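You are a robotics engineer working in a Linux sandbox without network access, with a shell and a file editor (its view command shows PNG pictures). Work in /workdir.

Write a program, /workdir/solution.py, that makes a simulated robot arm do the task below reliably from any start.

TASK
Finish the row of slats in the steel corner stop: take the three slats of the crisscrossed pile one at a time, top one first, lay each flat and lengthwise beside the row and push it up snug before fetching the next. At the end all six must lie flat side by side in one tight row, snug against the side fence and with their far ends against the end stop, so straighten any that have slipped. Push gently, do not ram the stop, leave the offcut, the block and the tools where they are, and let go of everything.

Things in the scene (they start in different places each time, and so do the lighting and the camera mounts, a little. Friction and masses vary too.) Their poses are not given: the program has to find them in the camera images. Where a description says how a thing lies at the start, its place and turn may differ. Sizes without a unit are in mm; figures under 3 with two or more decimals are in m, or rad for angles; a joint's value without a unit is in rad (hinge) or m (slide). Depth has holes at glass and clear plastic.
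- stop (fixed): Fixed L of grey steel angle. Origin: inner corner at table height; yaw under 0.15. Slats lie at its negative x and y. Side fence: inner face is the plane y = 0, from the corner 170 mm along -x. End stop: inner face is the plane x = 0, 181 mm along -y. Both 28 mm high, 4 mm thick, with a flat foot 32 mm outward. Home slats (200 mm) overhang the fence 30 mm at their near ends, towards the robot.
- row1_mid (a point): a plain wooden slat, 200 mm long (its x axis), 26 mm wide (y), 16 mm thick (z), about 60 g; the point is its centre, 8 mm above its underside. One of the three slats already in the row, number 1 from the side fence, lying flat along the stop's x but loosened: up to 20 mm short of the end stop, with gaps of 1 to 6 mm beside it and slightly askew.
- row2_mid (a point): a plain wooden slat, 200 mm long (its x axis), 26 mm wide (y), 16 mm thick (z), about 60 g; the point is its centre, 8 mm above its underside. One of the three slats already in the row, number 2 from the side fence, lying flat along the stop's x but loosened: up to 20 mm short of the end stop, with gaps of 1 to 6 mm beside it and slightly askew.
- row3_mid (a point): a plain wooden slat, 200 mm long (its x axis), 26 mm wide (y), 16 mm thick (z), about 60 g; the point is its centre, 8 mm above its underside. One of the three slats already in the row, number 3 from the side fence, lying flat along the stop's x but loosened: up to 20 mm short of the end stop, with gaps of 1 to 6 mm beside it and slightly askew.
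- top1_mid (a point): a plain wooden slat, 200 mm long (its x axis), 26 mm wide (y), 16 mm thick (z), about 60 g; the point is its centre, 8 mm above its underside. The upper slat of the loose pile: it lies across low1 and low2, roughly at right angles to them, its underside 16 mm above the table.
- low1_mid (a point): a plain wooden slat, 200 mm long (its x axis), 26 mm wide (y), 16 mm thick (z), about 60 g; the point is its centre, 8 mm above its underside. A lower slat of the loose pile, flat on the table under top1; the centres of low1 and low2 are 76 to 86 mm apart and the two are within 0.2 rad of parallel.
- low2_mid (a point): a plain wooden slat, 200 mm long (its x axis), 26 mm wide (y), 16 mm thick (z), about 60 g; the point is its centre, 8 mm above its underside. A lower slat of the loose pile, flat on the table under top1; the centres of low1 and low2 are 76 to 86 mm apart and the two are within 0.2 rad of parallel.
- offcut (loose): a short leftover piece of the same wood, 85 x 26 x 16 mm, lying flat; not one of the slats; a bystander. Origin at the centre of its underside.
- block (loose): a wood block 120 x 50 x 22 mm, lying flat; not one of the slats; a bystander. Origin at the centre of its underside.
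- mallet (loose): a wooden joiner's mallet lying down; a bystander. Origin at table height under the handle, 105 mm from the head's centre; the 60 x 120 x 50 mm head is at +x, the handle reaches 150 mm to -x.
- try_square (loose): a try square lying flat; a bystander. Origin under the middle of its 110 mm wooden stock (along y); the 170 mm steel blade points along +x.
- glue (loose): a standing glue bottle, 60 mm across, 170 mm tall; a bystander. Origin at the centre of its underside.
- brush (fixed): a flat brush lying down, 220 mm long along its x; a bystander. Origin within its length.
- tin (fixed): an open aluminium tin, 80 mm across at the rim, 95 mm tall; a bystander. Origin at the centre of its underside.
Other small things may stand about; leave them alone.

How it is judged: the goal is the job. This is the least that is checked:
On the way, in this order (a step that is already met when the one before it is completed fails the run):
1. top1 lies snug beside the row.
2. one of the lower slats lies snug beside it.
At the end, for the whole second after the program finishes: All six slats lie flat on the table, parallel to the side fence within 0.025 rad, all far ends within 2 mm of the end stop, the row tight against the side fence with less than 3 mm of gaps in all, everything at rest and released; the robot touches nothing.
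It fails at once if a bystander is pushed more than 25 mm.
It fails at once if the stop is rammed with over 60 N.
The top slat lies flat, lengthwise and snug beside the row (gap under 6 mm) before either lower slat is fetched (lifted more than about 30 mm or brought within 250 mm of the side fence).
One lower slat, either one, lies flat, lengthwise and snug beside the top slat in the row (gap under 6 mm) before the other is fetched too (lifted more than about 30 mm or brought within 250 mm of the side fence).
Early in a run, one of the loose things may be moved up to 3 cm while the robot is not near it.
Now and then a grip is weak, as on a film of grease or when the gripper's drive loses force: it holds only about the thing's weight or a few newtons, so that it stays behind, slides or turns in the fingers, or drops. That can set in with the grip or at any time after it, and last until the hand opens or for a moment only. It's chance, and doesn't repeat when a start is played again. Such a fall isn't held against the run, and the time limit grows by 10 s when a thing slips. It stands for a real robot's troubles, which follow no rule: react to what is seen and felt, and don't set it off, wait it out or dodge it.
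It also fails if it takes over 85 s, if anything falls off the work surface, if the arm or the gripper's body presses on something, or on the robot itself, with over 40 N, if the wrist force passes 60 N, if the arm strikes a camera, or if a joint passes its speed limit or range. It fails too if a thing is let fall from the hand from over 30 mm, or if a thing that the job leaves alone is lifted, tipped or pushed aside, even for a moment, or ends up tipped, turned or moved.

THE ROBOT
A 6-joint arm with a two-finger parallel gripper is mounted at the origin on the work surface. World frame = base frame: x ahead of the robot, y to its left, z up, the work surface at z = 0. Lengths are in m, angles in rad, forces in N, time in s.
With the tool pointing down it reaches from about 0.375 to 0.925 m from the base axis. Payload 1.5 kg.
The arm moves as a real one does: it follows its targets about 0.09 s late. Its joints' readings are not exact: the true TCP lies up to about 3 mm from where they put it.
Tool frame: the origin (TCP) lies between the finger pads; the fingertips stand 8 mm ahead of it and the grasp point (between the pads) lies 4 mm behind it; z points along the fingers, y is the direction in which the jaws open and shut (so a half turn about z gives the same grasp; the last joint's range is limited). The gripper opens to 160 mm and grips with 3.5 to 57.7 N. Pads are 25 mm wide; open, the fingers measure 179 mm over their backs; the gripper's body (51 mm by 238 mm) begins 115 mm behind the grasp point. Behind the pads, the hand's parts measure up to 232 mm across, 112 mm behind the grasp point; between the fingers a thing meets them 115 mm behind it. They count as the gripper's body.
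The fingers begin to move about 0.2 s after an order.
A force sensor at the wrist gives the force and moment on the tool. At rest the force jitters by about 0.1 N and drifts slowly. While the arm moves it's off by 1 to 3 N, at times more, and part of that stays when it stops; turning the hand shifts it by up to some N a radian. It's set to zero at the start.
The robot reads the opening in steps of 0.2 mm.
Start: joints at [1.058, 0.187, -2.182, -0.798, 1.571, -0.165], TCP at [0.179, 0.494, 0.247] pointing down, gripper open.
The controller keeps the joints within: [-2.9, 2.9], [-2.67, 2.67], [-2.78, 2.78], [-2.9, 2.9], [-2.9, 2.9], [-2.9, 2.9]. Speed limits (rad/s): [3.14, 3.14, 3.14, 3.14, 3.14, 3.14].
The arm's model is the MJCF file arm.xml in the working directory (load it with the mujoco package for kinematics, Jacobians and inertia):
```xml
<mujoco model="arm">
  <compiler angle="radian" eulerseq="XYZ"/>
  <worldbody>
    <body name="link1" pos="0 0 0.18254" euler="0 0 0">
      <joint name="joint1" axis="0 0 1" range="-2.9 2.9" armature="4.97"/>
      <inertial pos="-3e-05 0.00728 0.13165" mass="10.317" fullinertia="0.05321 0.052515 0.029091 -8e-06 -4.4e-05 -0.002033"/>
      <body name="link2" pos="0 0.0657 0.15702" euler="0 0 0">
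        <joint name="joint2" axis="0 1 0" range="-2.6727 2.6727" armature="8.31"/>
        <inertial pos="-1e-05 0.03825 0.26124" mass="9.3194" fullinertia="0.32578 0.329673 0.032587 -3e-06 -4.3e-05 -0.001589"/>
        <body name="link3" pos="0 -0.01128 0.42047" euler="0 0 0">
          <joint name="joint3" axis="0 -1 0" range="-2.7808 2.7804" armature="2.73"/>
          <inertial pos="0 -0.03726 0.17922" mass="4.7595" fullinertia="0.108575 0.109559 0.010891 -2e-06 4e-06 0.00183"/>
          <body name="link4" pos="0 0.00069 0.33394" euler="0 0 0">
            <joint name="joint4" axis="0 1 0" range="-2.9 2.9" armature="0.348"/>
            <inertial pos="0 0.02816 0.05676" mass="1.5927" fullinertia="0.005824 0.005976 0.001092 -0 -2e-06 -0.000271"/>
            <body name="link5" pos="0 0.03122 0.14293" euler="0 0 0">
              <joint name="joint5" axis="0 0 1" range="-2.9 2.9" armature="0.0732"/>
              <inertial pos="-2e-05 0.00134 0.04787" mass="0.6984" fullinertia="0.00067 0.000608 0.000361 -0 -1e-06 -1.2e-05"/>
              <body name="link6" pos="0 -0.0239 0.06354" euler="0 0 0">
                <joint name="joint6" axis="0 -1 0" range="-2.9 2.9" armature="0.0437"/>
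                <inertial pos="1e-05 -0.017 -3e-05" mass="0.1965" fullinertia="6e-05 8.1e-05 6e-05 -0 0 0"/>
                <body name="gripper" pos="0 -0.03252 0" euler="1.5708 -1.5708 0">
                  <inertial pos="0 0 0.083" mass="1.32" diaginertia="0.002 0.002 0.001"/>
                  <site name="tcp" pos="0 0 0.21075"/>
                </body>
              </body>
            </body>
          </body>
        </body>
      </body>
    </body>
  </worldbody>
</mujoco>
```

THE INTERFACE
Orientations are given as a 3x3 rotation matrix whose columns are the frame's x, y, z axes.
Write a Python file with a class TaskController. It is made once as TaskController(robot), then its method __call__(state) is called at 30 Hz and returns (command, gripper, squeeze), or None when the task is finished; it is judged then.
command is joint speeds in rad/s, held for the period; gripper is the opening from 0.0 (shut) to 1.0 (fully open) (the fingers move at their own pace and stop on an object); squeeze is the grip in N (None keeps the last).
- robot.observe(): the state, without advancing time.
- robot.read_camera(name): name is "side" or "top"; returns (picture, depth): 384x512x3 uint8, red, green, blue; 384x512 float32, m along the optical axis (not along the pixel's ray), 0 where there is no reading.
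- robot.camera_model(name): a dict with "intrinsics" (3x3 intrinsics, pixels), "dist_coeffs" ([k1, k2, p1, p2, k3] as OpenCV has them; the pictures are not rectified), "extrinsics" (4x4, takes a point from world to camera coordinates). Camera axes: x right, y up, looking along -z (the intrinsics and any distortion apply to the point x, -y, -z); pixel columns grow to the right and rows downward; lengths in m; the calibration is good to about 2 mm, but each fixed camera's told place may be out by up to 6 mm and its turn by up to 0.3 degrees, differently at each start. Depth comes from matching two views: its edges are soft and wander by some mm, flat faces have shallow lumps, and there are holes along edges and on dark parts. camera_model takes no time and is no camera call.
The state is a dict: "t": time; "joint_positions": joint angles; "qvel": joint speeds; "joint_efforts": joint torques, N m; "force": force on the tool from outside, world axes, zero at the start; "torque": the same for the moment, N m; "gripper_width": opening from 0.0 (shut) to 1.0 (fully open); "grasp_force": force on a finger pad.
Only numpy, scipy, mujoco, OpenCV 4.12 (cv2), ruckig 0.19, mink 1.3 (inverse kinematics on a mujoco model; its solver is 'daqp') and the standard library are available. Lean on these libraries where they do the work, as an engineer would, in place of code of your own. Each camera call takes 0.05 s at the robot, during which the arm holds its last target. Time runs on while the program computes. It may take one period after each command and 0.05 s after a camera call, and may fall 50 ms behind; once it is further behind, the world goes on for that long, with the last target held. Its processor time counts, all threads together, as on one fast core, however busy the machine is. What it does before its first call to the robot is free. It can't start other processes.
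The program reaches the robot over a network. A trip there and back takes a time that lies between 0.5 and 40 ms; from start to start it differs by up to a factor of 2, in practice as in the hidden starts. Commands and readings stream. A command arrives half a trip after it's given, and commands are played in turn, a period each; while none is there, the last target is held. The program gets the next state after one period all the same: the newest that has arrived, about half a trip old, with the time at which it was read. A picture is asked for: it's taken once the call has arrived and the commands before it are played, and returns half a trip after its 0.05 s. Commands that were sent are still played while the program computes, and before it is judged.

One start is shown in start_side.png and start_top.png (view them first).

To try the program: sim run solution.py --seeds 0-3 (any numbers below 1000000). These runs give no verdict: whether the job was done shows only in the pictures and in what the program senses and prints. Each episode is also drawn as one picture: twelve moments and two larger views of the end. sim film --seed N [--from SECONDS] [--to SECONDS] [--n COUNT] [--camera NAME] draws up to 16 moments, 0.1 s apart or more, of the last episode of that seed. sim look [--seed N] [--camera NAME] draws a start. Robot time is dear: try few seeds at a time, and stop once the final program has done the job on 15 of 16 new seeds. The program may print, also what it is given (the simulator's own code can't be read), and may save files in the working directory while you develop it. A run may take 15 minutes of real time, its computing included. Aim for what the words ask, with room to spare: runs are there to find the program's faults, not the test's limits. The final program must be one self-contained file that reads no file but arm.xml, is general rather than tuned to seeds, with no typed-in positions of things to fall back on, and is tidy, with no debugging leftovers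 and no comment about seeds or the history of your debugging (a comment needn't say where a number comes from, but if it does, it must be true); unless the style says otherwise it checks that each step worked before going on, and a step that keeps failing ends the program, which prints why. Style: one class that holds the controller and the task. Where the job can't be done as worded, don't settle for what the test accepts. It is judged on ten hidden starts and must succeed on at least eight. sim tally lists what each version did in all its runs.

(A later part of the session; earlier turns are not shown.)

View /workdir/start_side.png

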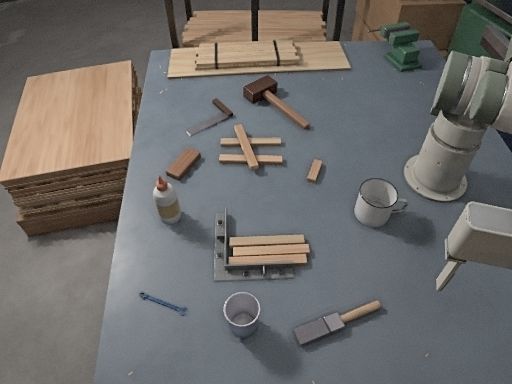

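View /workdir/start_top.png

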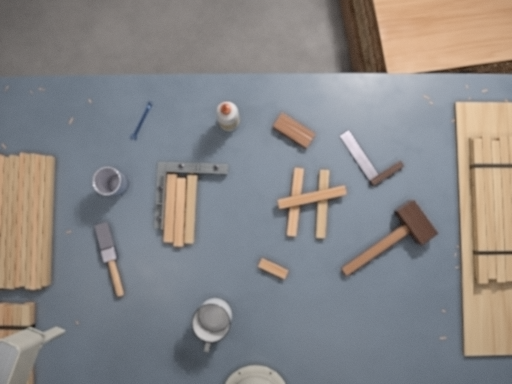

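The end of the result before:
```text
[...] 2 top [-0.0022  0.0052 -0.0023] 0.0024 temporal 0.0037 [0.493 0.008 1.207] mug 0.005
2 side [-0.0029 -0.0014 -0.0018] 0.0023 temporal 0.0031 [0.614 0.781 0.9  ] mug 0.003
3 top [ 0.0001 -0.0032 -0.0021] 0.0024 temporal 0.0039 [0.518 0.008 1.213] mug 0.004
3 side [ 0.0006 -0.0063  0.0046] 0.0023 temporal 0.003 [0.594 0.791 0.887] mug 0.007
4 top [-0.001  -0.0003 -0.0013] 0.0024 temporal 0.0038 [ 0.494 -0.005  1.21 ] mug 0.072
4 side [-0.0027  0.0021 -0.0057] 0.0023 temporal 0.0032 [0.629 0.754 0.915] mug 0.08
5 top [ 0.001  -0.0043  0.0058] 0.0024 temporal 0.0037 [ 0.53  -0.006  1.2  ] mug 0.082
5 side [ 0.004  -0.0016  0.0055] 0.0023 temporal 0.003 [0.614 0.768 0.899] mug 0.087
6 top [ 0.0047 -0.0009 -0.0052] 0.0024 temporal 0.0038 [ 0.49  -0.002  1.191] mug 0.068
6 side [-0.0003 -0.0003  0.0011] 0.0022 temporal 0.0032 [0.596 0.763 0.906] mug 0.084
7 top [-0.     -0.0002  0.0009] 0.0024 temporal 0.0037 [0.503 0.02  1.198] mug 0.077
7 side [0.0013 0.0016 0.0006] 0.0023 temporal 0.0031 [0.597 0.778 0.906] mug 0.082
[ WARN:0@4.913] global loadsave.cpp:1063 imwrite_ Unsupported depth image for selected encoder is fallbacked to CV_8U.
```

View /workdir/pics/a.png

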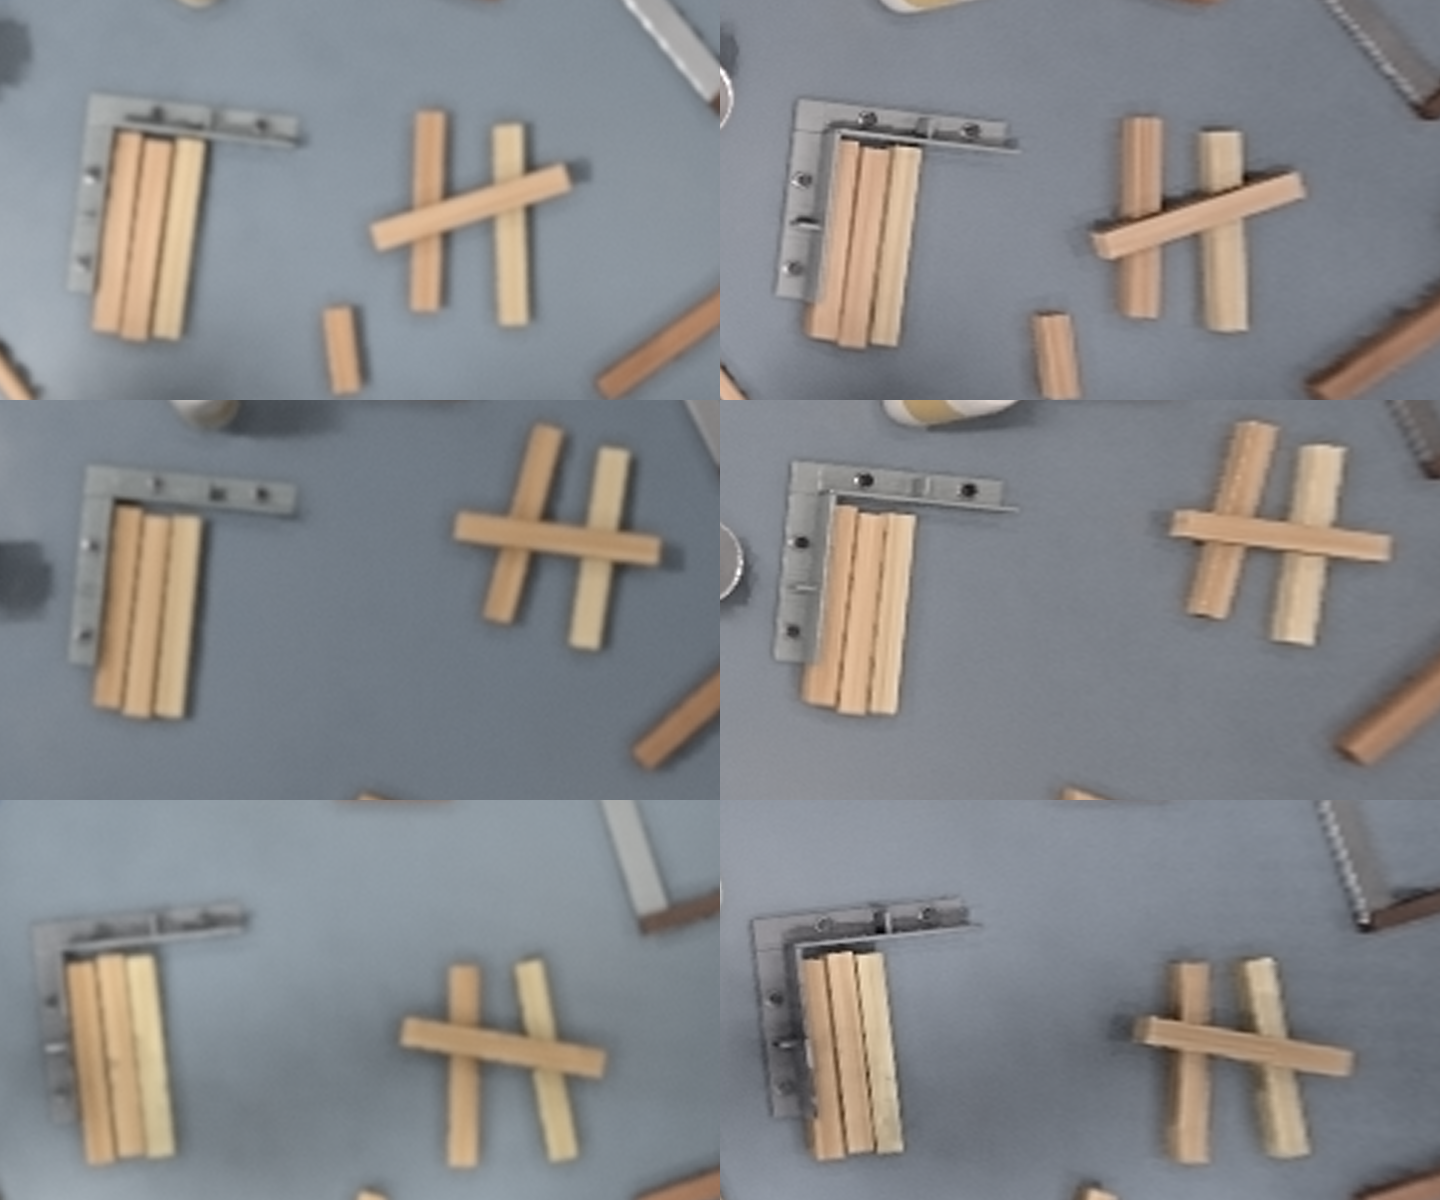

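```bash
cd /workdir; cat > dev/exp1.py <<'E'
import numpy as np, pickle, mujoco, cv2
from ruckig import Ruckig, InputParameter, OutputParameter, Result, Synchronization
from scipy.spatial.transform import Rotation
DT=1/30
class TaskController:
    def __init__(s, robot):
        s.r=robot; s.m=mujoco.MjModel.from_xml_path('arm.xml'); s.d=mujoco.MjData(s.m)
        s.g=None; s.log=[]; s.pics=[]; s.w=1.; s.sq=20; s.tag=''
    def fk(s,q):
        s.d.qpos[:]=q; mujoco.mj_kinematics(s.m,s.d); mujoco.mj_comPos(s.m,s.d)
        return s.d.site_xpos[0].copy(), s.d.site_xmat[0].reshape(3,3).copy()
    def ik(s,p,q):
        c,n=np.cos(p[3]),np.sin(p[3]); R=np.array([[c,n,0],[n,-c,0],[0,0,-1]])
        J=np.zeros((6,6))
        for i in range(3):
            x,r=s.fk(q); mujoco.mj_jacSite(s.m,s.d,J[:3],J[3:],0)
            q=q+np.linalg.solve(J,np.r_[p[:3]-x,Rotation.from_matrix(R@r.T).as_rotvec()])
        return q
    def __call__(s,st):
        s.st=st
        if s.g is None:
            s.q=st['joint_positions'].copy(); x,R=s.fk(s.q); s.p=np.r_[x,np.arctan2(R[1,0],R[0,0])]; print(s.p); s.g=s.task()
        try: next(s.g)
        except StopIteration:
            pickle.dump((s.log,s.pics),open('/workdir/dev/exp1.pkl','wb')); return None
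        q=s.ik(s.p,s.q); v=(q-s.q)/DT; 
        s.log.append((s.tag,st,s.q.copy(),s.p.copy(),s.fk(st['joint_positions'])[0])); s.q=q
        return v,s.w,s.sq
    def move(s,p,v=.4,stop=None):
        o=Ruckig(4,DT);i=InputParameter(4);u=OutputParameter(4)
        i.current_position=list(s.p);i.target_position=list(p);i.max_velocity=[v]*3+[1.6];i.max_acceleration=[1.5]*3+[6];i.max_jerk=[12]*3+[50];i.synchronization=Synchronization.Phase
        while True:
            r=o.update(i,u);u.pass_to_input(i);s.p=np.array(u.new_position);yield
            if r!=Result.Working or (stop and stop()): return
    def wait(s,t):
        for _ in range(int(t/DT)): yield
    def push(s,d,L,v,F,tag):
        s.tag=tag;f0=s.st['force'].copy();d=np.array(d,float)
        yield from s.move(s.p+np.r_[d*L,0],v,lambda:-(s.st['force']-f0)@d>F)
        yield from s.wait(.5); s.tag=''
    def pic(s): s.pics.append([s.r.read_camera(n) for n in('top','side')])
    def task(s):
        y=-0.12; ex=np.array([np.cos(y),np.sin(y),0]);ey=np.array([-ex[1],ex[0],0])
        psi=y+np.pi*round((s.p[3]-1.-y)/np.pi); print(psi)
        mid=np.array([.76-.240,.36-.194,0])
        P=lambda a,b,z:np.r_[mid+a*ex+b*ey+[0,0,z],psi]
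        yield from s.wait(.3)
        s.w=0.; s.tag='fly'
        yield from s.move(P(0,-.035,.08)); yield from s.wait(.5); s.pic()
        yield from s.move(P(0,-.035,.02),.2); yield from s.wait(.4)
        yield from s.push([0,0,-1],.02,.008,3,'table')
        z=s.p[2]+.005
        yield from s.move(P(0,-.035,z)); yield from s.wait(.3)
        yield from s.push(ey,.06,.012,6,'side')
        yield from s.move(s.p-np.r_[ey*.02,0]); s.w=.03/.16; s.sq=6; s.tag='open'; yield from s.wait(.8)
        yield from s.push(ey,.015,.012,12,'side_open'); s.pic()
        yield from s.move(s.p-np.r_[ey*.01,0]); s.sq=20; s.w=.017/.16
        yield from s.move(s.p+[0,0,.04,0])
        yield from s.move(P(-.14,.063,z+.04));yield from s.move(P(-.14,.063,z)); yield from s.wait(.3)
        yield from s.push(ex,.06,.012,6,'end'); s.pic()
        yield from s.move(s.p-np.r_[ex*.01,0]); yield from s.move(s.p+[0,0,.05,0])
        s.tag='park'; s.w=1
        yield from s.move([.38,0,.16,psi]); yield from s.wait(.5); s.pic()
        s.tag='show'; s.w=.2
        yield from s.move([.6,.42,.3,psi+np.pi/2]); yield from s.wait(.3); s.pic()
        yield from s.move([.6,.42,.3,psi]); yield from s.wait(.3); s.pic()
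E
sim run dev/exp1.py --seeds 0
cat > dev/p1.py <<'E'
import pickle,numpy as np,cv2
log,pics=pickle.load(open('dev/exp1.pkl','rb'))
np.set_printoptions(precision=2,suppress=True,linewidth=200)
for tag in ('fly','table','side','open','side_open','end','park'):
    L=[l for l in log if l[0]==tag]; print(tag,len(L))
    for l in (L[::4] if tag in('fly','park') else L[:14] if tag=='open' else L[:-26:8]+L[-26:-6]+L[-1:]):
        print('%.2f'%l[1]['t'],l[3][:3]*1e3,(l[4]-l[3][:3])*1e3,l[1]['force'],l[1]['torque'],'%.1f %.1f'%(l[1]['gripper_width']*160,l[1]['grasp_force']))
cv2.imwrite('pics/a.png',np.vstack([np.hstack([p[c][0][...,::-1] for p in pics[i:i+3]]) for i in(0,3) for c in (0,1)]))
E
python dev/p1.py
```

View /workdir/pics/a.png

```text
seed 0: ran (26.03 s)
  peaks (forces smoothed over 0.04 s; joint_speed as a share of its limit): {'wrist_N': 17.72, 'joint_speed': 0.51}
  printed:
    [0.17791252 0.49174161 0.24249281 1.22305024]
    -0.12
seed 0 drawn, picture: /workdir/pics/film_9_0.png
1 run
fly 83
0.30 [177.98 491.67 242.46] [0.48 1.24 2.46] [-0.62  0.03  0.46] [-0.01  0.05  0.  ] 160.0 0.0
0.43 [186.46 482.63 238.38] [-7.68 10.66  7.52] [-1.1   0.27 -0.01] [0.02 0.1  0.01] 160.0 0.0
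0.57 [218.41 448.53 223.02] [-29.11  36.    20.13] [-2.04  3.68 -0.37] [0.19 0.2  0.02] 154.4 0.0
0.70 [266.96 396.74 199.67] [-43.88  52.06  27.56] [-2.67  1.47  0.65] [0.11 0.14 0.01] 129.7 0.0
0.83 [316.95 343.41 175.63] [-44.53  52.22  27.91] [-1.83 -1.27  0.05] [-0.04  0.02  0.  ] 102.8 0.0
0.97 [366.94 290.07 151.59] [-43.39  51.59  27.71] [-1.22 -1.4  -1.4 ] [-0.03 -0.   -0.01] 75.8 0.0
1.10 [416.93 236.74 127.55] [-42.55  51.22  27.47] [ 0.94 -0.51 -0.5 ] [-0.03  0.01 -0.01] 48.7 0.0
1.23 [466.4  183.97 103.76] [-42.81  49.7   25.95] [ 0.8   0.09 -0.55] [-0.04  0.02 -0.02] 21.6 0.0
1.37 [502.94 144.98  86.19] [-29.94  35.47  19.43] [ 2.07  0.49 -1.78] [-0.13 -0.11 -0.02] 2.0 0.0
1.50 [515.41 131.67  80.19] [-7.07  9.49  7.65] [ 3.66 -2.37 -1.26] [-0.24 -0.19 -0.02] 0.4 0.0
1.63 [515.81 131.25  80.  ] [ 3.55 -1.79  2.91] [ 2.35 -2.76 -0.45] [-0.18 -0.11 -0.02] 0.4 0.0
1.77 [515.81 131.25  80.  ] [3.25 0.31 4.32] [ 1.04 -1.14 -0.51] [-0.08 -0.01 -0.02] 0.4 0.0
1.90 [515.81 131.25  80.  ] [3.11 1.18 4.89] [ 1.27 -1.22 -0.14] [-0.05 -0.01 -0.02] 0.4 0.0
2.03 [515.81 131.25  80.  ] [3.11 1.19 4.87] [ 1.35 -1.03 -0.21] [-0.04 -0.01 -0.02] 0.4 0.0
2.28 [515.81 131.25  78.  ] [2.94 1.16 6.62] [ 0.97 -0.96 -0.24] [-0.04 -0.   -0.01] 0.4 0.0
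2.42 [515.81 131.25  59.14] [ 4.5   1.14 23.74] [ 1.02 -1.12  1.62] [-0.05  0.   -0.01] 0.4 0.0
2.55 [515.81 131.25  33.09] [ 4.56  0.84 30.25] [ 1.   -1.32  0.76] [-0.05 -0.01 -0.01] 0.4 0.0
2.68 [515.81 131.25  20.4 ] [ 1.66  0.34 13.87] [ 0.96 -1.25 -1.94] [-0.06 -0.01 -0.02] 0.4 0.0
2.82 [515.81 131.25  20.  ] [-0.22  0.06  0.34] [ 0.6  -1.36 -2.18] [-0.06  0.03 -0.01] 0.4 0.0
2.95 [515.81 131.25  20.  ] [3.51 0.39 4.06] [ 1.58 -1.1   0.54] [-0.04 -0.03 -0.02] 0.4 0.0
3.08 [515.81 131.25  20.  ] [4.14 0.48 5.21] [ 1.49 -1.03 -0.17] [-0.04 -0.02 -0.02] 0.4 0.0
table 86
3.18 [515.81 131.25  19.93] [4.02 0.44 5.18] [ 1.2  -1.34 -0.46] [-0.05 -0.   -0.02] 0.4 0.0
3.45 [515.81 131.25  17.81] [3.24 0.33 5.47] [ 0.65 -1.23  0.05] [-0.04  0.01 -0.01] 0.4 0.0
3.72 [515.81 131.25  15.67] [3.27 0.24 5.04] [ 0.88 -1.21 -0.3 ] [-0.05 -0.01 -0.01] 0.4 0.0
3.98 [515.81 131.25  13.54] [3.32 0.24 5.04] [ 0.74 -1.16  0.11] [-0.04  0.   -0.01] 0.4 0.0
4.25 [515.81 131.25  11.41] [3.37 0.22 5.06] [ 1.24 -1.29  0.14] [-0.04 -0.02 -0.02] 0.4 0.0
4.52 [515.81 131.25   9.27] [3.37 0.26 5.05] [ 1.02 -1.32 -0.17] [-0.05 -0.01 -0.01] 0.4 0.0
4.78 [515.81 131.25   7.14] [3.34 0.26 5.03] [ 0.8  -1.41 -0.18] [-0.05 -0.01 -0.02] 0.4 0.0
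5.05 [515.81 131.25   5.01] [3.37 0.23 5.04] [ 0.92 -1.33 -0.11] [-0.04 -0.   -0.02] 0.4 0.0
5.18 [515.81 131.25   3.94] [3.4  0.24 5.06] [ 0.77 -1.68 -0.09] [-0.05  0.01 -0.01] 0.4 0.0
5.22 [515.81 131.25   3.67] [3.36 0.25 5.02] [ 0.99 -1.64  0.25] [-0.05  0.   -0.01] 0.4 0.0
5.25 [515.81 131.25   3.41] [3.34 0.26 5.01] [ 0.82 -1.83  0.13] [-0.06 -0.   -0.01] 0.4 0.0
5.28 [515.81 131.25   3.14] [3.39 0.25 5.05] [ 1.09 -1.51 -0.07] [-0.05 -0.01 -0.02] 0.4 0.0
5.32 [515.81 131.25   2.87] [3.4  0.24 5.06] [ 1.13 -1.34 -0.37] [-0.04 -0.01 -0.02] 0.4 0.0
5.35 [515.81 131.25   2.61] [3.41 0.28 5.05] [ 1.02 -1.09  0.17] [-0.03 -0.01 -0.02] 0.4 0.0
5.38 [515.81 131.25   2.34] [3.39 0.26 5.05] [ 1.   -1.03  0.07] [-0.04 -0.01 -0.02] 0.4 0.0
5.42 [515.81 131.25   2.07] [3.43 0.27 5.07] [ 0.9  -1.12 -0.26] [-0.05 -0.   -0.02] 0.4 0.0
5.45 [515.81 131.25   1.81] [3.4  0.23 5.06] [ 0.91 -1.4   0.14] [-0.05 -0.01 -0.02] 0.4 0.0
5.48 [515.81 131.25   1.54] [3.38 0.27 5.04] [ 0.97 -1.43 -0.03] [-0.04 -0.01 -0.02] 0.4 0.0
5.52 [515.81 131.25   1.27] [3.38 0.26 5.01] [ 0.85 -1.59  0.15] [-0.04 -0.01 -0.02] 0.4 0.0
5.55 [515.81 131.25   1.27] [3.44 0.23 4.97] [-2.16 -1.73  6.71] [-0.11  0.81 -0.01] 0.4 3.5
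5.58 [515.81 131.25   1.27] [3.43 0.24 4.9 ] [-5.23 -2.15 10.6 ] [-0.23  1.66 -0.  ] 0.4 5.6
5.62 [515.81 131.25   1.27] [3.44 0.23 4.9 ] [-6.22 -2.21 13.15] [-0.28  1.81 -0.01] 0.4 6.6
5.65 [515.81 131.25   1.27] [3.44 0.28 4.92] [-6.97 -2.32 13.6 ] [-0.29  1.97 -0.01] 0.4 6.7
5.68 [515.81 131.25   1.27] [3.4  0.23 4.86] [-7.4  -2.43 14.75] [-0.29  2.18 -0.01] 0.4 7.3
5.72 [515.81 131.25   1.27] [3.41 0.26 4.87] [-7.8  -2.48 14.81] [-0.32  2.31 -0.  ] 0.4 7.5
5.75 [515.81 131.25   1.27] [3.43 0.26 4.89] [-7.8  -2.57 15.07] [-0.33  2.31 -0.01] 0.4 7.7
5.78 [515.81 131.25   1.27] [3.43 0.26 4.88] [-7.6  -2.57 14.65] [-0.31  2.23 -0.01] 0.4 7.4
5.82 [515.81 131.25   1.27] [3.43 0.27 4.9 ] [-7.4  -2.38 14.5 ] [-0.3   2.2  -0.01] 0.4 7.3
6.02 [515.81 131.25   1.27] [3.45 0.26 4.91] [-7.6  -2.38 14.61] [-0.31  2.22 -0.01] 0.4 7.4
side 115
6.62 [515.82 131.33   6.27] [3.57 0.18 4.14] [ 0.9  -1.11 -0.  ] [-0.05 -0.   -0.01] 0.4 0.0
6.88 [516.2  134.47   6.27] [ 2.43 -1.91  3.7 ] [ 0.96 -1.    0.17] [-0.03  0.01 -0.01] 0.4 0.0
7.15 [516.58 137.67   6.27] [ 2.94 -1.29  3.92] [ 0.99 -1.    0.34] [-0.04 -0.   -0.01] 0.4 0.0
7.42 [516.97 140.87   6.27] [ 3.01 -1.14  3.95] [ 0.8  -1.36 -0.13] [-0.06 -0.02 -0.02] 0.4 0.0
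7.68 [517.36 144.07   6.27] [ 3.05 -1.13  3.95] [ 0.91 -1.13 -0.06] [-0.04 -0.01 -0.01] 0.4 0.0
7.95 [517.74 147.27   6.27] [ 3.18 -1.1   4.11] [ 1.01 -1.18 -0.02] [-0.04 -0.01 -0.02] 0.4 0.0
8.22 [518.13 150.47   6.27] [ 3.14 -1.05  4.12] [ 0.79 -1.19  0.15] [-0.05 -0.01 -0.01] 0.4 0.0
8.48 [518.51 153.67   6.27] [ 3.12 -1.03  4.08] [ 1.01 -1.47  0.21] [-0.04 -0.01 -0.02] 0.4 0.0
8.75 [518.9  156.87   6.27] [ 3.17 -1.01  4.15] [ 1.29 -1.14 -0.09] [-0.04 -0.01 -0.01] 0.4 0.0
9.02 [519.29 160.07   6.27] [ 3.18 -1.06  4.19] [ 0.69 -1.64  0.06] [-0.09  0.01 -0.01] 0.4 0.1
9.28 [519.67 163.27   6.27] [ 3.15 -0.99  4.21] [ 1.   -1.55  0.14] [-0.09 -0.   -0.02] 0.4 0.1
9.55 [520.06 166.47   6.27] [ 3.15 -0.96  4.22] [ 1.11 -1.61 -0.47] [-0.11 -0.01 -0.01] 0.4 0.1
9.58 [520.11 166.87   6.27] [ 3.19 -0.96  4.25] [ 1.02 -1.63 -0.26] [-0.12  0.   -0.01] 0.4 0.1
9.62 [520.15 167.27   6.27] [ 3.22 -0.98  4.28] [ 1.34 -1.71 -0.15] [-0.11 -0.01 -0.02] 0.4 0.1
9.65 [520.2  167.67   6.27] [ 3.21 -0.99  4.26] [ 1.07 -2.   -0.11] [-0.13  0.01 -0.01] 0.4 0.2
9.68 [520.25 168.07   6.27] [ 3.19 -1.02  4.24] [ 1.08 -2.07 -0.17] [-0.15  0.   -0.02] 0.4 0.2
9.72 [520.3  168.47   6.27] [ 3.2  -1.01  4.27] [ 0.71 -1.96 -0.54] [-0.15  0.   -0.01] 0.4 0.2
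9.75 [520.35 168.87   6.27] [ 3.19 -1.    4.25] [ 0.92 -2.11 -0.35] [-0.15  0.   -0.01] 0.4 0.2
9.78 [520.39 169.27   6.27] [ 3.17 -1.14  4.24] [ 0.75 -2.83 -0.24] [-0.29  0.07 -0.  ] 0.4 0.3
9.82 [520.44 169.67   6.27] [ 3.1  -1.52  4.22] [-0.06 -3.62  1.3 ] [-0.55  0.26 -0.  ] 0.4 1.2
9.85 [520.49 170.07   6.27] [ 3.07 -1.93  4.22] [-0.97 -4.62  2.72] [-0.78  0.5   0.  ] 0.4 1.7
9.88 [520.54 170.47   6.27] [ 3.07 -2.32  4.22] [-2.02 -5.78  4.03] [-1.01  0.72  0.01] 0.4 2.3
9.92 [520.59 170.87   6.27] [ 3.   -2.7   4.22] [-2.73 -6.67  5.23] [-1.26  0.88  0.02] 0.4 2.9
9.95 [520.59 170.87   6.27] [ 3.03 -2.7   4.2 ] [-3.45 -7.63  6.39] [-1.47  1.05  0.01] 0.4 3.4
9.98 [520.59 170.87   6.27] [ 3.11 -2.71  4.2 ] [-4.07 -8.38  7.02] [-1.64  1.16  0.02] 0.4 3.8
10.02 [520.59 170.87   6.27] [ 3.19 -2.7   4.23] [-4.61 -9.05  7.55] [-1.82  1.27  0.02] 0.4 4.2
10.05 [520.59 170.87   6.27] [ 3.17 -2.7   4.24] [-4.82 -9.36  8.03] [-1.91  1.34  0.02] 0.4 4.4
10.08 [520.59 170.87   6.27] [ 3.17 -2.71  4.23] [-4.85 -9.39  8.37] [-1.92  1.37  0.02] 0.4 4.5
10.12 [520.59 170.87   6.27] [ 3.19 -2.69  4.24] [-4.74 -9.49  8.53] [-1.9   1.38  0.03] 0.4 4.4
10.15 [520.59 170.87   6.27] [ 3.14 -2.7   4.22] [-4.85 -9.38  8.53] [-1.89  1.39  0.02] 0.4 4.4
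10.18 [520.59 170.87   6.27] [ 3.2  -2.71  4.27] [-4.79 -9.43  8.41] [-1.91  1.37  0.02] 0.4 4.4
10.22 [520.59 170.87   6.27] [ 3.22 -2.72  4.24] [-4.88 -9.5   8.48] [-1.92  1.37  0.02] 0.4 4.4
10.42 [520.59 170.87   6.27] [ 3.15 -2.68  4.2 ] [-4.95 -9.47  8.68] [-1.9   1.39  0.02] 0.4 4.4
open 24
10.85 [518.19 151.02   6.27] [3.09 1.31 3.75] [ 0.29 -3.15 -0.68] [-0.18  0.03 -0.01] 0.4 0.0
10.88 [518.19 151.02   6.27] [3.02 0.52 3.78] [ 0.73 -2.1   0.02] [-0.12  0.01 -0.02] 0.4 0.0
10.92 [518.19 151.02   6.27] [3.17 0.41 3.91] [ 1.15 -1.57 -0.22] [-0.08 -0.   -0.01] 0.4 0.0
10.95 [518.19 151.02   6.27] [3.38 0.54 4.1 ] [ 1.38 -1.28 -0.2 ] [-0.04 -0.02 -0.01] 0.4 0.0
10.98 [518.19 151.02   6.27] [3.42 0.72 4.13] [ 1.32 -0.89 -0.14] [-0.02 -0.02 -0.02] 0.4 0.0
11.02 [518.19 151.02   6.27] [3.34 0.6  4.1 ] [ 1.07 -1.16 -0.24] [-0.04 -0.   -0.02] 0.4 0.0
11.05 [518.19 151.02   6.27] [3.33 0.46 4.05] [ 1.27 -1.23 -0.36] [-0.06 -0.01 -0.01] 0.4 0.0
11.08 [518.19 151.02   6.27] [3.41 0.42 4.08] [ 1.11 -1.48 -0.52] [-0.06 -0.01 -0.01] 2.0 0.0
11.12 [518.19 151.02   6.27] [3.37 0.45 4.1 ] [ 0.78 -1.4  -0.3 ] [-0.05  0.01 -0.01] 6.1 0.0
11.15 [518.19 151.02   6.27] [3.42 0.47 4.12] [ 0.87 -1.09 -0.35] [-0.04  0.   -0.01] 11.5 0.0
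11.18 [518.19 151.02   6.27] [3.42 0.43 4.11] [ 0.85 -1.13 -0.49] [-0.05 -0.   -0.01] 17.6 0.0
11.22 [518.19 151.02   6.27] [3.45 0.34 4.13] [ 0.7  -1.2  -0.67] [-0.06  0.01 -0.01] 23.6 0.0
11.25 [518.19 151.02   6.27] [3.43 0.34 4.09] [ 0.89 -1.37 -0.3 ] [-0.05 -0.   -0.01] 26.9 0.0
11.28 [518.19 151.02   6.27] [3.46 0.36 4.14] [ 0.82 -1.29 -0.33] [-0.04  0.   -0.02] 28.5 0.0
side_open 46
11.65 [518.2  151.09   6.27] [3.52 0.25 4.2 ] [ 0.8  -1.08 -0.17] [-0.05  0.   -0.02] 29.9 0.0
11.92 [518.58 154.24   6.27] [ 2.77 -1.17  4.15] [ 1.49 -1.25  0.01] [-0.04 -0.01 -0.02] 29.9 0.0
12.18 [518.97 157.44   6.27] [ 2.96 -3.9   4.15] [-3.97 -8.45  7.36] [-1.6   1.21  0.08] 29.9 4.0
12.32 [519.16 159.04   6.27] [ 2.86 -5.43  4.09] [ -6.   -11.14   9.96] [-2.25  1.63  0.1 ] 29.9 5.6
12.35 [519.21 159.44   6.27] [ 2.85 -5.85  4.12] [ -6.66 -11.91  11.48] [-2.42  1.79  0.11] 29.9 6.1
12.38 [519.26 159.84   6.27] [ 2.87 -6.06  4.11] [ -6.99 -12.18  11.67] [-2.46  1.8   0.11] 29.5 6.1
12.42 [519.31 160.24   6.27] [ 2.85 -6.04  4.11] [ -7.18 -11.95  11.53] [-2.44  1.81  0.1 ] 28.7 6.1
12.45 [519.35 160.64   6.27] [ 2.88 -6.06  4.13] [ -6.9  -12.14  11.58] [-2.44  1.77  0.1 ] 27.9 6.1
12.48 [519.4  161.04   6.27] [ 2.88 -6.1   4.12] [ -6.38 -11.99  11.52] [-2.46  1.75  0.09] 27.1 6.1
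12.52 [519.45 161.44   6.27] [ 2.85 -6.09  4.13] [ -6.36 -11.92  11.29] [-2.46  1.77  0.09] 26.5 6.1
12.55 [519.5  161.84   6.27] [ 2.82 -6.13  4.1 ] [ -6.41 -12.04  11.6 ] [-2.47  1.77  0.09] 25.7 6.1
12.58 [519.55 162.24   6.27] [ 2.87 -6.13  4.12] [ -6.21 -12.01  11.23] [-2.47  1.75  0.09] 24.9 6.1
12.62 [519.59 162.64   6.27] [ 2.85 -6.12  4.1 ] [ -6.37 -12.09  11.37] [-2.48  1.74  0.08] 24.0 6.1
12.65 [519.64 163.04   6.27] [ 2.86 -6.16  4.1 ] [ -6.25 -12.16  11.19] [-2.5   1.74  0.08] 23.2 6.1
12.68 [519.64 163.04   6.27] [ 2.91 -5.73  4.1 ] [ -6.41 -12.47  10.91] [-2.5   1.73  0.08] 22.4 6.1
12.72 [519.64 163.04   6.27] [ 2.97 -5.35  4.11] [ -6.37 -12.35  10.78] [-2.51  1.72  0.08] 21.6 6.1
12.75 [519.64 163.04   6.27] [ 3.02 -4.99  4.11] [ -6.39 -12.15  10.91] [-2.5   1.68  0.08] 21.0 6.1
12.78 [519.64 163.04   6.27] [ 3.03 -4.71  4.09] [ -5.88 -11.76  10.4 ] [-2.49  1.63  0.07] 20.4 6.1
12.82 [519.64 163.04   6.27] [ 2.98 -4.61  4.06] [ -5.76 -11.92  10.21] [-2.5   1.64  0.06] 20.2 6.1
12.85 [519.64 163.04   6.27] [ 3.05 -4.65  4.11] [ -6.09 -12.11  10.68] [-2.52  1.69  0.07] 20.2 6.1
12.88 [519.64 163.04   6.27] [ 3.02 -4.7   4.06] [ -6.13 -12.22  10.93] [-2.53  1.72  0.07] 20.2 6.1
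12.92 [519.64 163.04   6.27] [ 3.03 -4.64  4.07] [ -6.1  -12.27  10.71] [-2.52  1.71  0.07] 20.2 6.1
12.95 [519.64 163.04   6.27] [ 3.05 -4.63  4.09] [ -6.   -12.19  10.63] [-2.51  1.67  0.06] 20.2 6.1
13.15 [519.64 163.04   6.27] [ 3.05 -4.66  4.09] [ -5.86 -12.29  10.79] [-2.52  1.7   0.06] 20.2 6.1
end 84
15.64 [388.62 245.3    6.27] [4.77 1.1  4.67] [ 1.55 -1.53 -0.14] [-0.07 -0.02 -0.02] 17.0 0.0
15.91 [391.77 244.92   6.27] [1.05 1.52 3.8 ] [ 0.8  -0.72 -0.46] [-0.03  0.01 -0.01] 17.0 0.0
16.18 [394.97 244.53   6.27] [1.41 1.74 3.72] [ 0.93 -1.21 -0.08] [-0.05 -0.01 -0.02] 17.0 0.0
16.44 [398.17 244.15   6.27] [1.62 1.39 3.7 ] [ 0.67 -1.48 -0.18] [-0.05 -0.02 -0.02] 17.0 0.0
16.71 [401.37 243.76   6.27] [1.66 1.36 3.73] [ 0.81 -0.82 -0.12] [-0.04 -0.   -0.01] 17.0 0.0
16.98 [404.57 243.37   6.27] [1.6  1.34 3.71] [ 0.68 -1.46 -0.06] [-0.06  0.03 -0.02] 17.0 0.1
17.24 [407.77 242.99   6.27] [1.64 1.34 3.72] [ 0.84 -1.42 -0.01] [-0.05  0.03 -0.02] 17.0 0.1
17.51 [410.97 242.6    6.27] [1.63 1.33 3.74] [ 0.67 -1.7  -0.55] [-0.07  0.05 -0.02] 17.0 0.1
17.57 [411.77 242.51   6.27] [1.61 1.32 3.71] [ 0.43 -1.19 -0.69] [-0.06  0.06 -0.01] 17.0 0.1
17.61 [412.17 242.46   6.27] [1.63 1.34 3.75] [ 0.54 -0.92 -0.59] [-0.05  0.06 -0.02] 17.0 0.1
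17.64 [412.57 242.41   6.27] [1.63 1.33 3.74] [ 0.78 -1.14 -0.68] [-0.05  0.06 -0.01] 17.0 0.1
17.68 [412.97 242.36   6.27] [1.62 1.31 3.73] [ 0.28 -1.11 -0.47] [-0.05  0.05 -0.01] 17.0 0.1
17.71 [413.37 242.31   6.27] [1.61 1.32 3.72] [ 0.18 -1.15 -0.31] [-0.04  0.06 -0.01] 17.0 0.1
17.74 [413.77 242.27   6.27] [1.64 1.32 3.74] [ 0.16 -1.13 -0.18] [-0.03  0.07 -0.01] 17.0 0.1
17.77 [414.17 242.22   6.27] [1.63 1.31 3.72] [ 0.48 -0.84 -0.32] [-0.03  0.06 -0.  ] 17.0 0.1
17.81 [414.57 242.17   6.27] [1.64 1.29 3.73] [ 0.55 -1.09 -0.12] [-0.04  0.06 -0.01] 17.0 0.1
17.84 [414.97 242.12   6.27] [1.58 1.36 3.73] [-0.24 -1.12  0.95] [-0.08  0.39  0.02] 17.0 0.9
17.88 [415.37 242.07   6.27] [1.22 1.44 3.67] [-2.17 -1.26  2.78] [-0.06  0.71  0.02] 17.0 1.5
17.91 [415.77 242.02   6.27] [0.82 1.5  3.62] [-4.03 -1.6   4.61] [-0.18  1.18  0.03] 17.0 2.6
17.94 [415.77 242.02   6.27] [0.86 1.52 3.59] [-5.08 -1.68  5.82] [-0.15  1.39  0.04] 17.0 3.0
17.98 [415.77 242.02   6.27] [0.9  1.52 3.5 ] [-7.12 -1.89  8.01] [-0.19  1.82  0.04] 17.0 3.9
18.01 [415.77 242.02   6.27] [0.94 1.57 3.49] [-8.65 -2.31  9.83] [-0.27  2.23  0.05] 17.0 4.8
18.04 [415.77 242.02   6.27] [0.96 1.57 3.49] [-8.95 -2.38 10.09] [-0.29  2.32  0.04] 17.0 5.0
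18.07 [415.77 242.02   6.27] [0.94 1.57 3.49] [-8.69 -2.23 10.01] [-0.26  2.25  0.04] 17.0 4.8
18.11 [415.77 242.02   6.27] [0.91 1.56 3.48] [-8.61 -2.21  9.73] [-0.25  2.23  0.04] 17.0 4.8
18.14 [415.77 242.02   6.27] [0.92 1.56 3.47] [-8.63 -2.32  9.96] [-0.26  2.23  0.05] 17.0 4.8
18.18 [415.77 242.02   6.27] [0.92 1.54 3.48] [-8.52 -2.2   9.78] [-0.26  2.22  0.04] 17.0 4.8
18.21 [415.77 242.02   6.27] [0.89 1.55 3.47] [-8.74 -2.19  9.78] [-0.25  2.23  0.04] 17.0 4.8
18.41 [415.77 242.02   6.27] [0.92 1.56 3.49] [-8.59 -2.29  9.86] [-0.26  2.22  0.04] 17.0 4.8
park 45
19.40 [405.83 243.15  56.3 ] [5.72 1.99 6.56] [ 1.26 -1.4   1.62] [-0.04 -0.03 -0.02] 17.0 0.0
19.53 [404.87 234.11  60.16] [3.87 9.87 0.44] [ 1.02 -1.07 -0.62] [-0.03 -0.01 -0.02] 17.0 0.0
19.67 [401.25 200.01  74.7 ] [  4.02  33.51 -12.43] [ 0.96  1.46 -2.72] [ 0.15 -0.01 -0.01] 22.6 0.0
19.80 [395.75 148.22  96.79] [  5.79  49.23 -19.33] [ 0.19  0.77 -1.59] [ 0.08 -0.02 -0.01] 47.3 0.0
19.93 [390.08  94.89 119.53] [  6.27  49.77 -19.23] [ 0.66 -1.86 -0.04] [-0.04 -0.   -0.01] 74.2 0.0
20.07 [384.58  43.11 141.62] [  5.94  47.58 -18.28] [ 1.65 -1.44 -1.73] [-0.04 -0.02 -0.01] 101.2 0.0
20.20 [380.96   9.07 156.13] [  4.36  30.34 -10.32] [ 0.4  -3.42  1.04] [-0.18  0.01 -0.02] 128.3 0.0
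20.33 [380.01   0.07 159.97] [2.3  6.61 1.12] [ 0.73 -3.75  0.63] [-0.23  0.03 -0.02] 154.4 0.0
20.47 [380.  -0. 160.] [ 1.34 -1.07  3.88] [ 1.17 -1.92  0.26] [-0.09 -0.02 -0.02] 159.6 0.0
20.60 [380.  -0. 160.] [ 1.14 -0.35  2.39] [ 1.48 -1.1  -0.24] [-0.03 -0.02 -0.02] 160.0 0.0
20.73 [380.  -0. 160.] [ 1.59 -0.07  2.34] [ 0.99 -0.97 -0.18] [-0.04 -0.02 -0.02] 160.0 0.0
20.87 [380.  -0. 160.] [ 1.9  -0.04  2.49] [ 1.04 -1.1   0.04] [-0.04 -0.01 -0.02] 160.0 0.0
```

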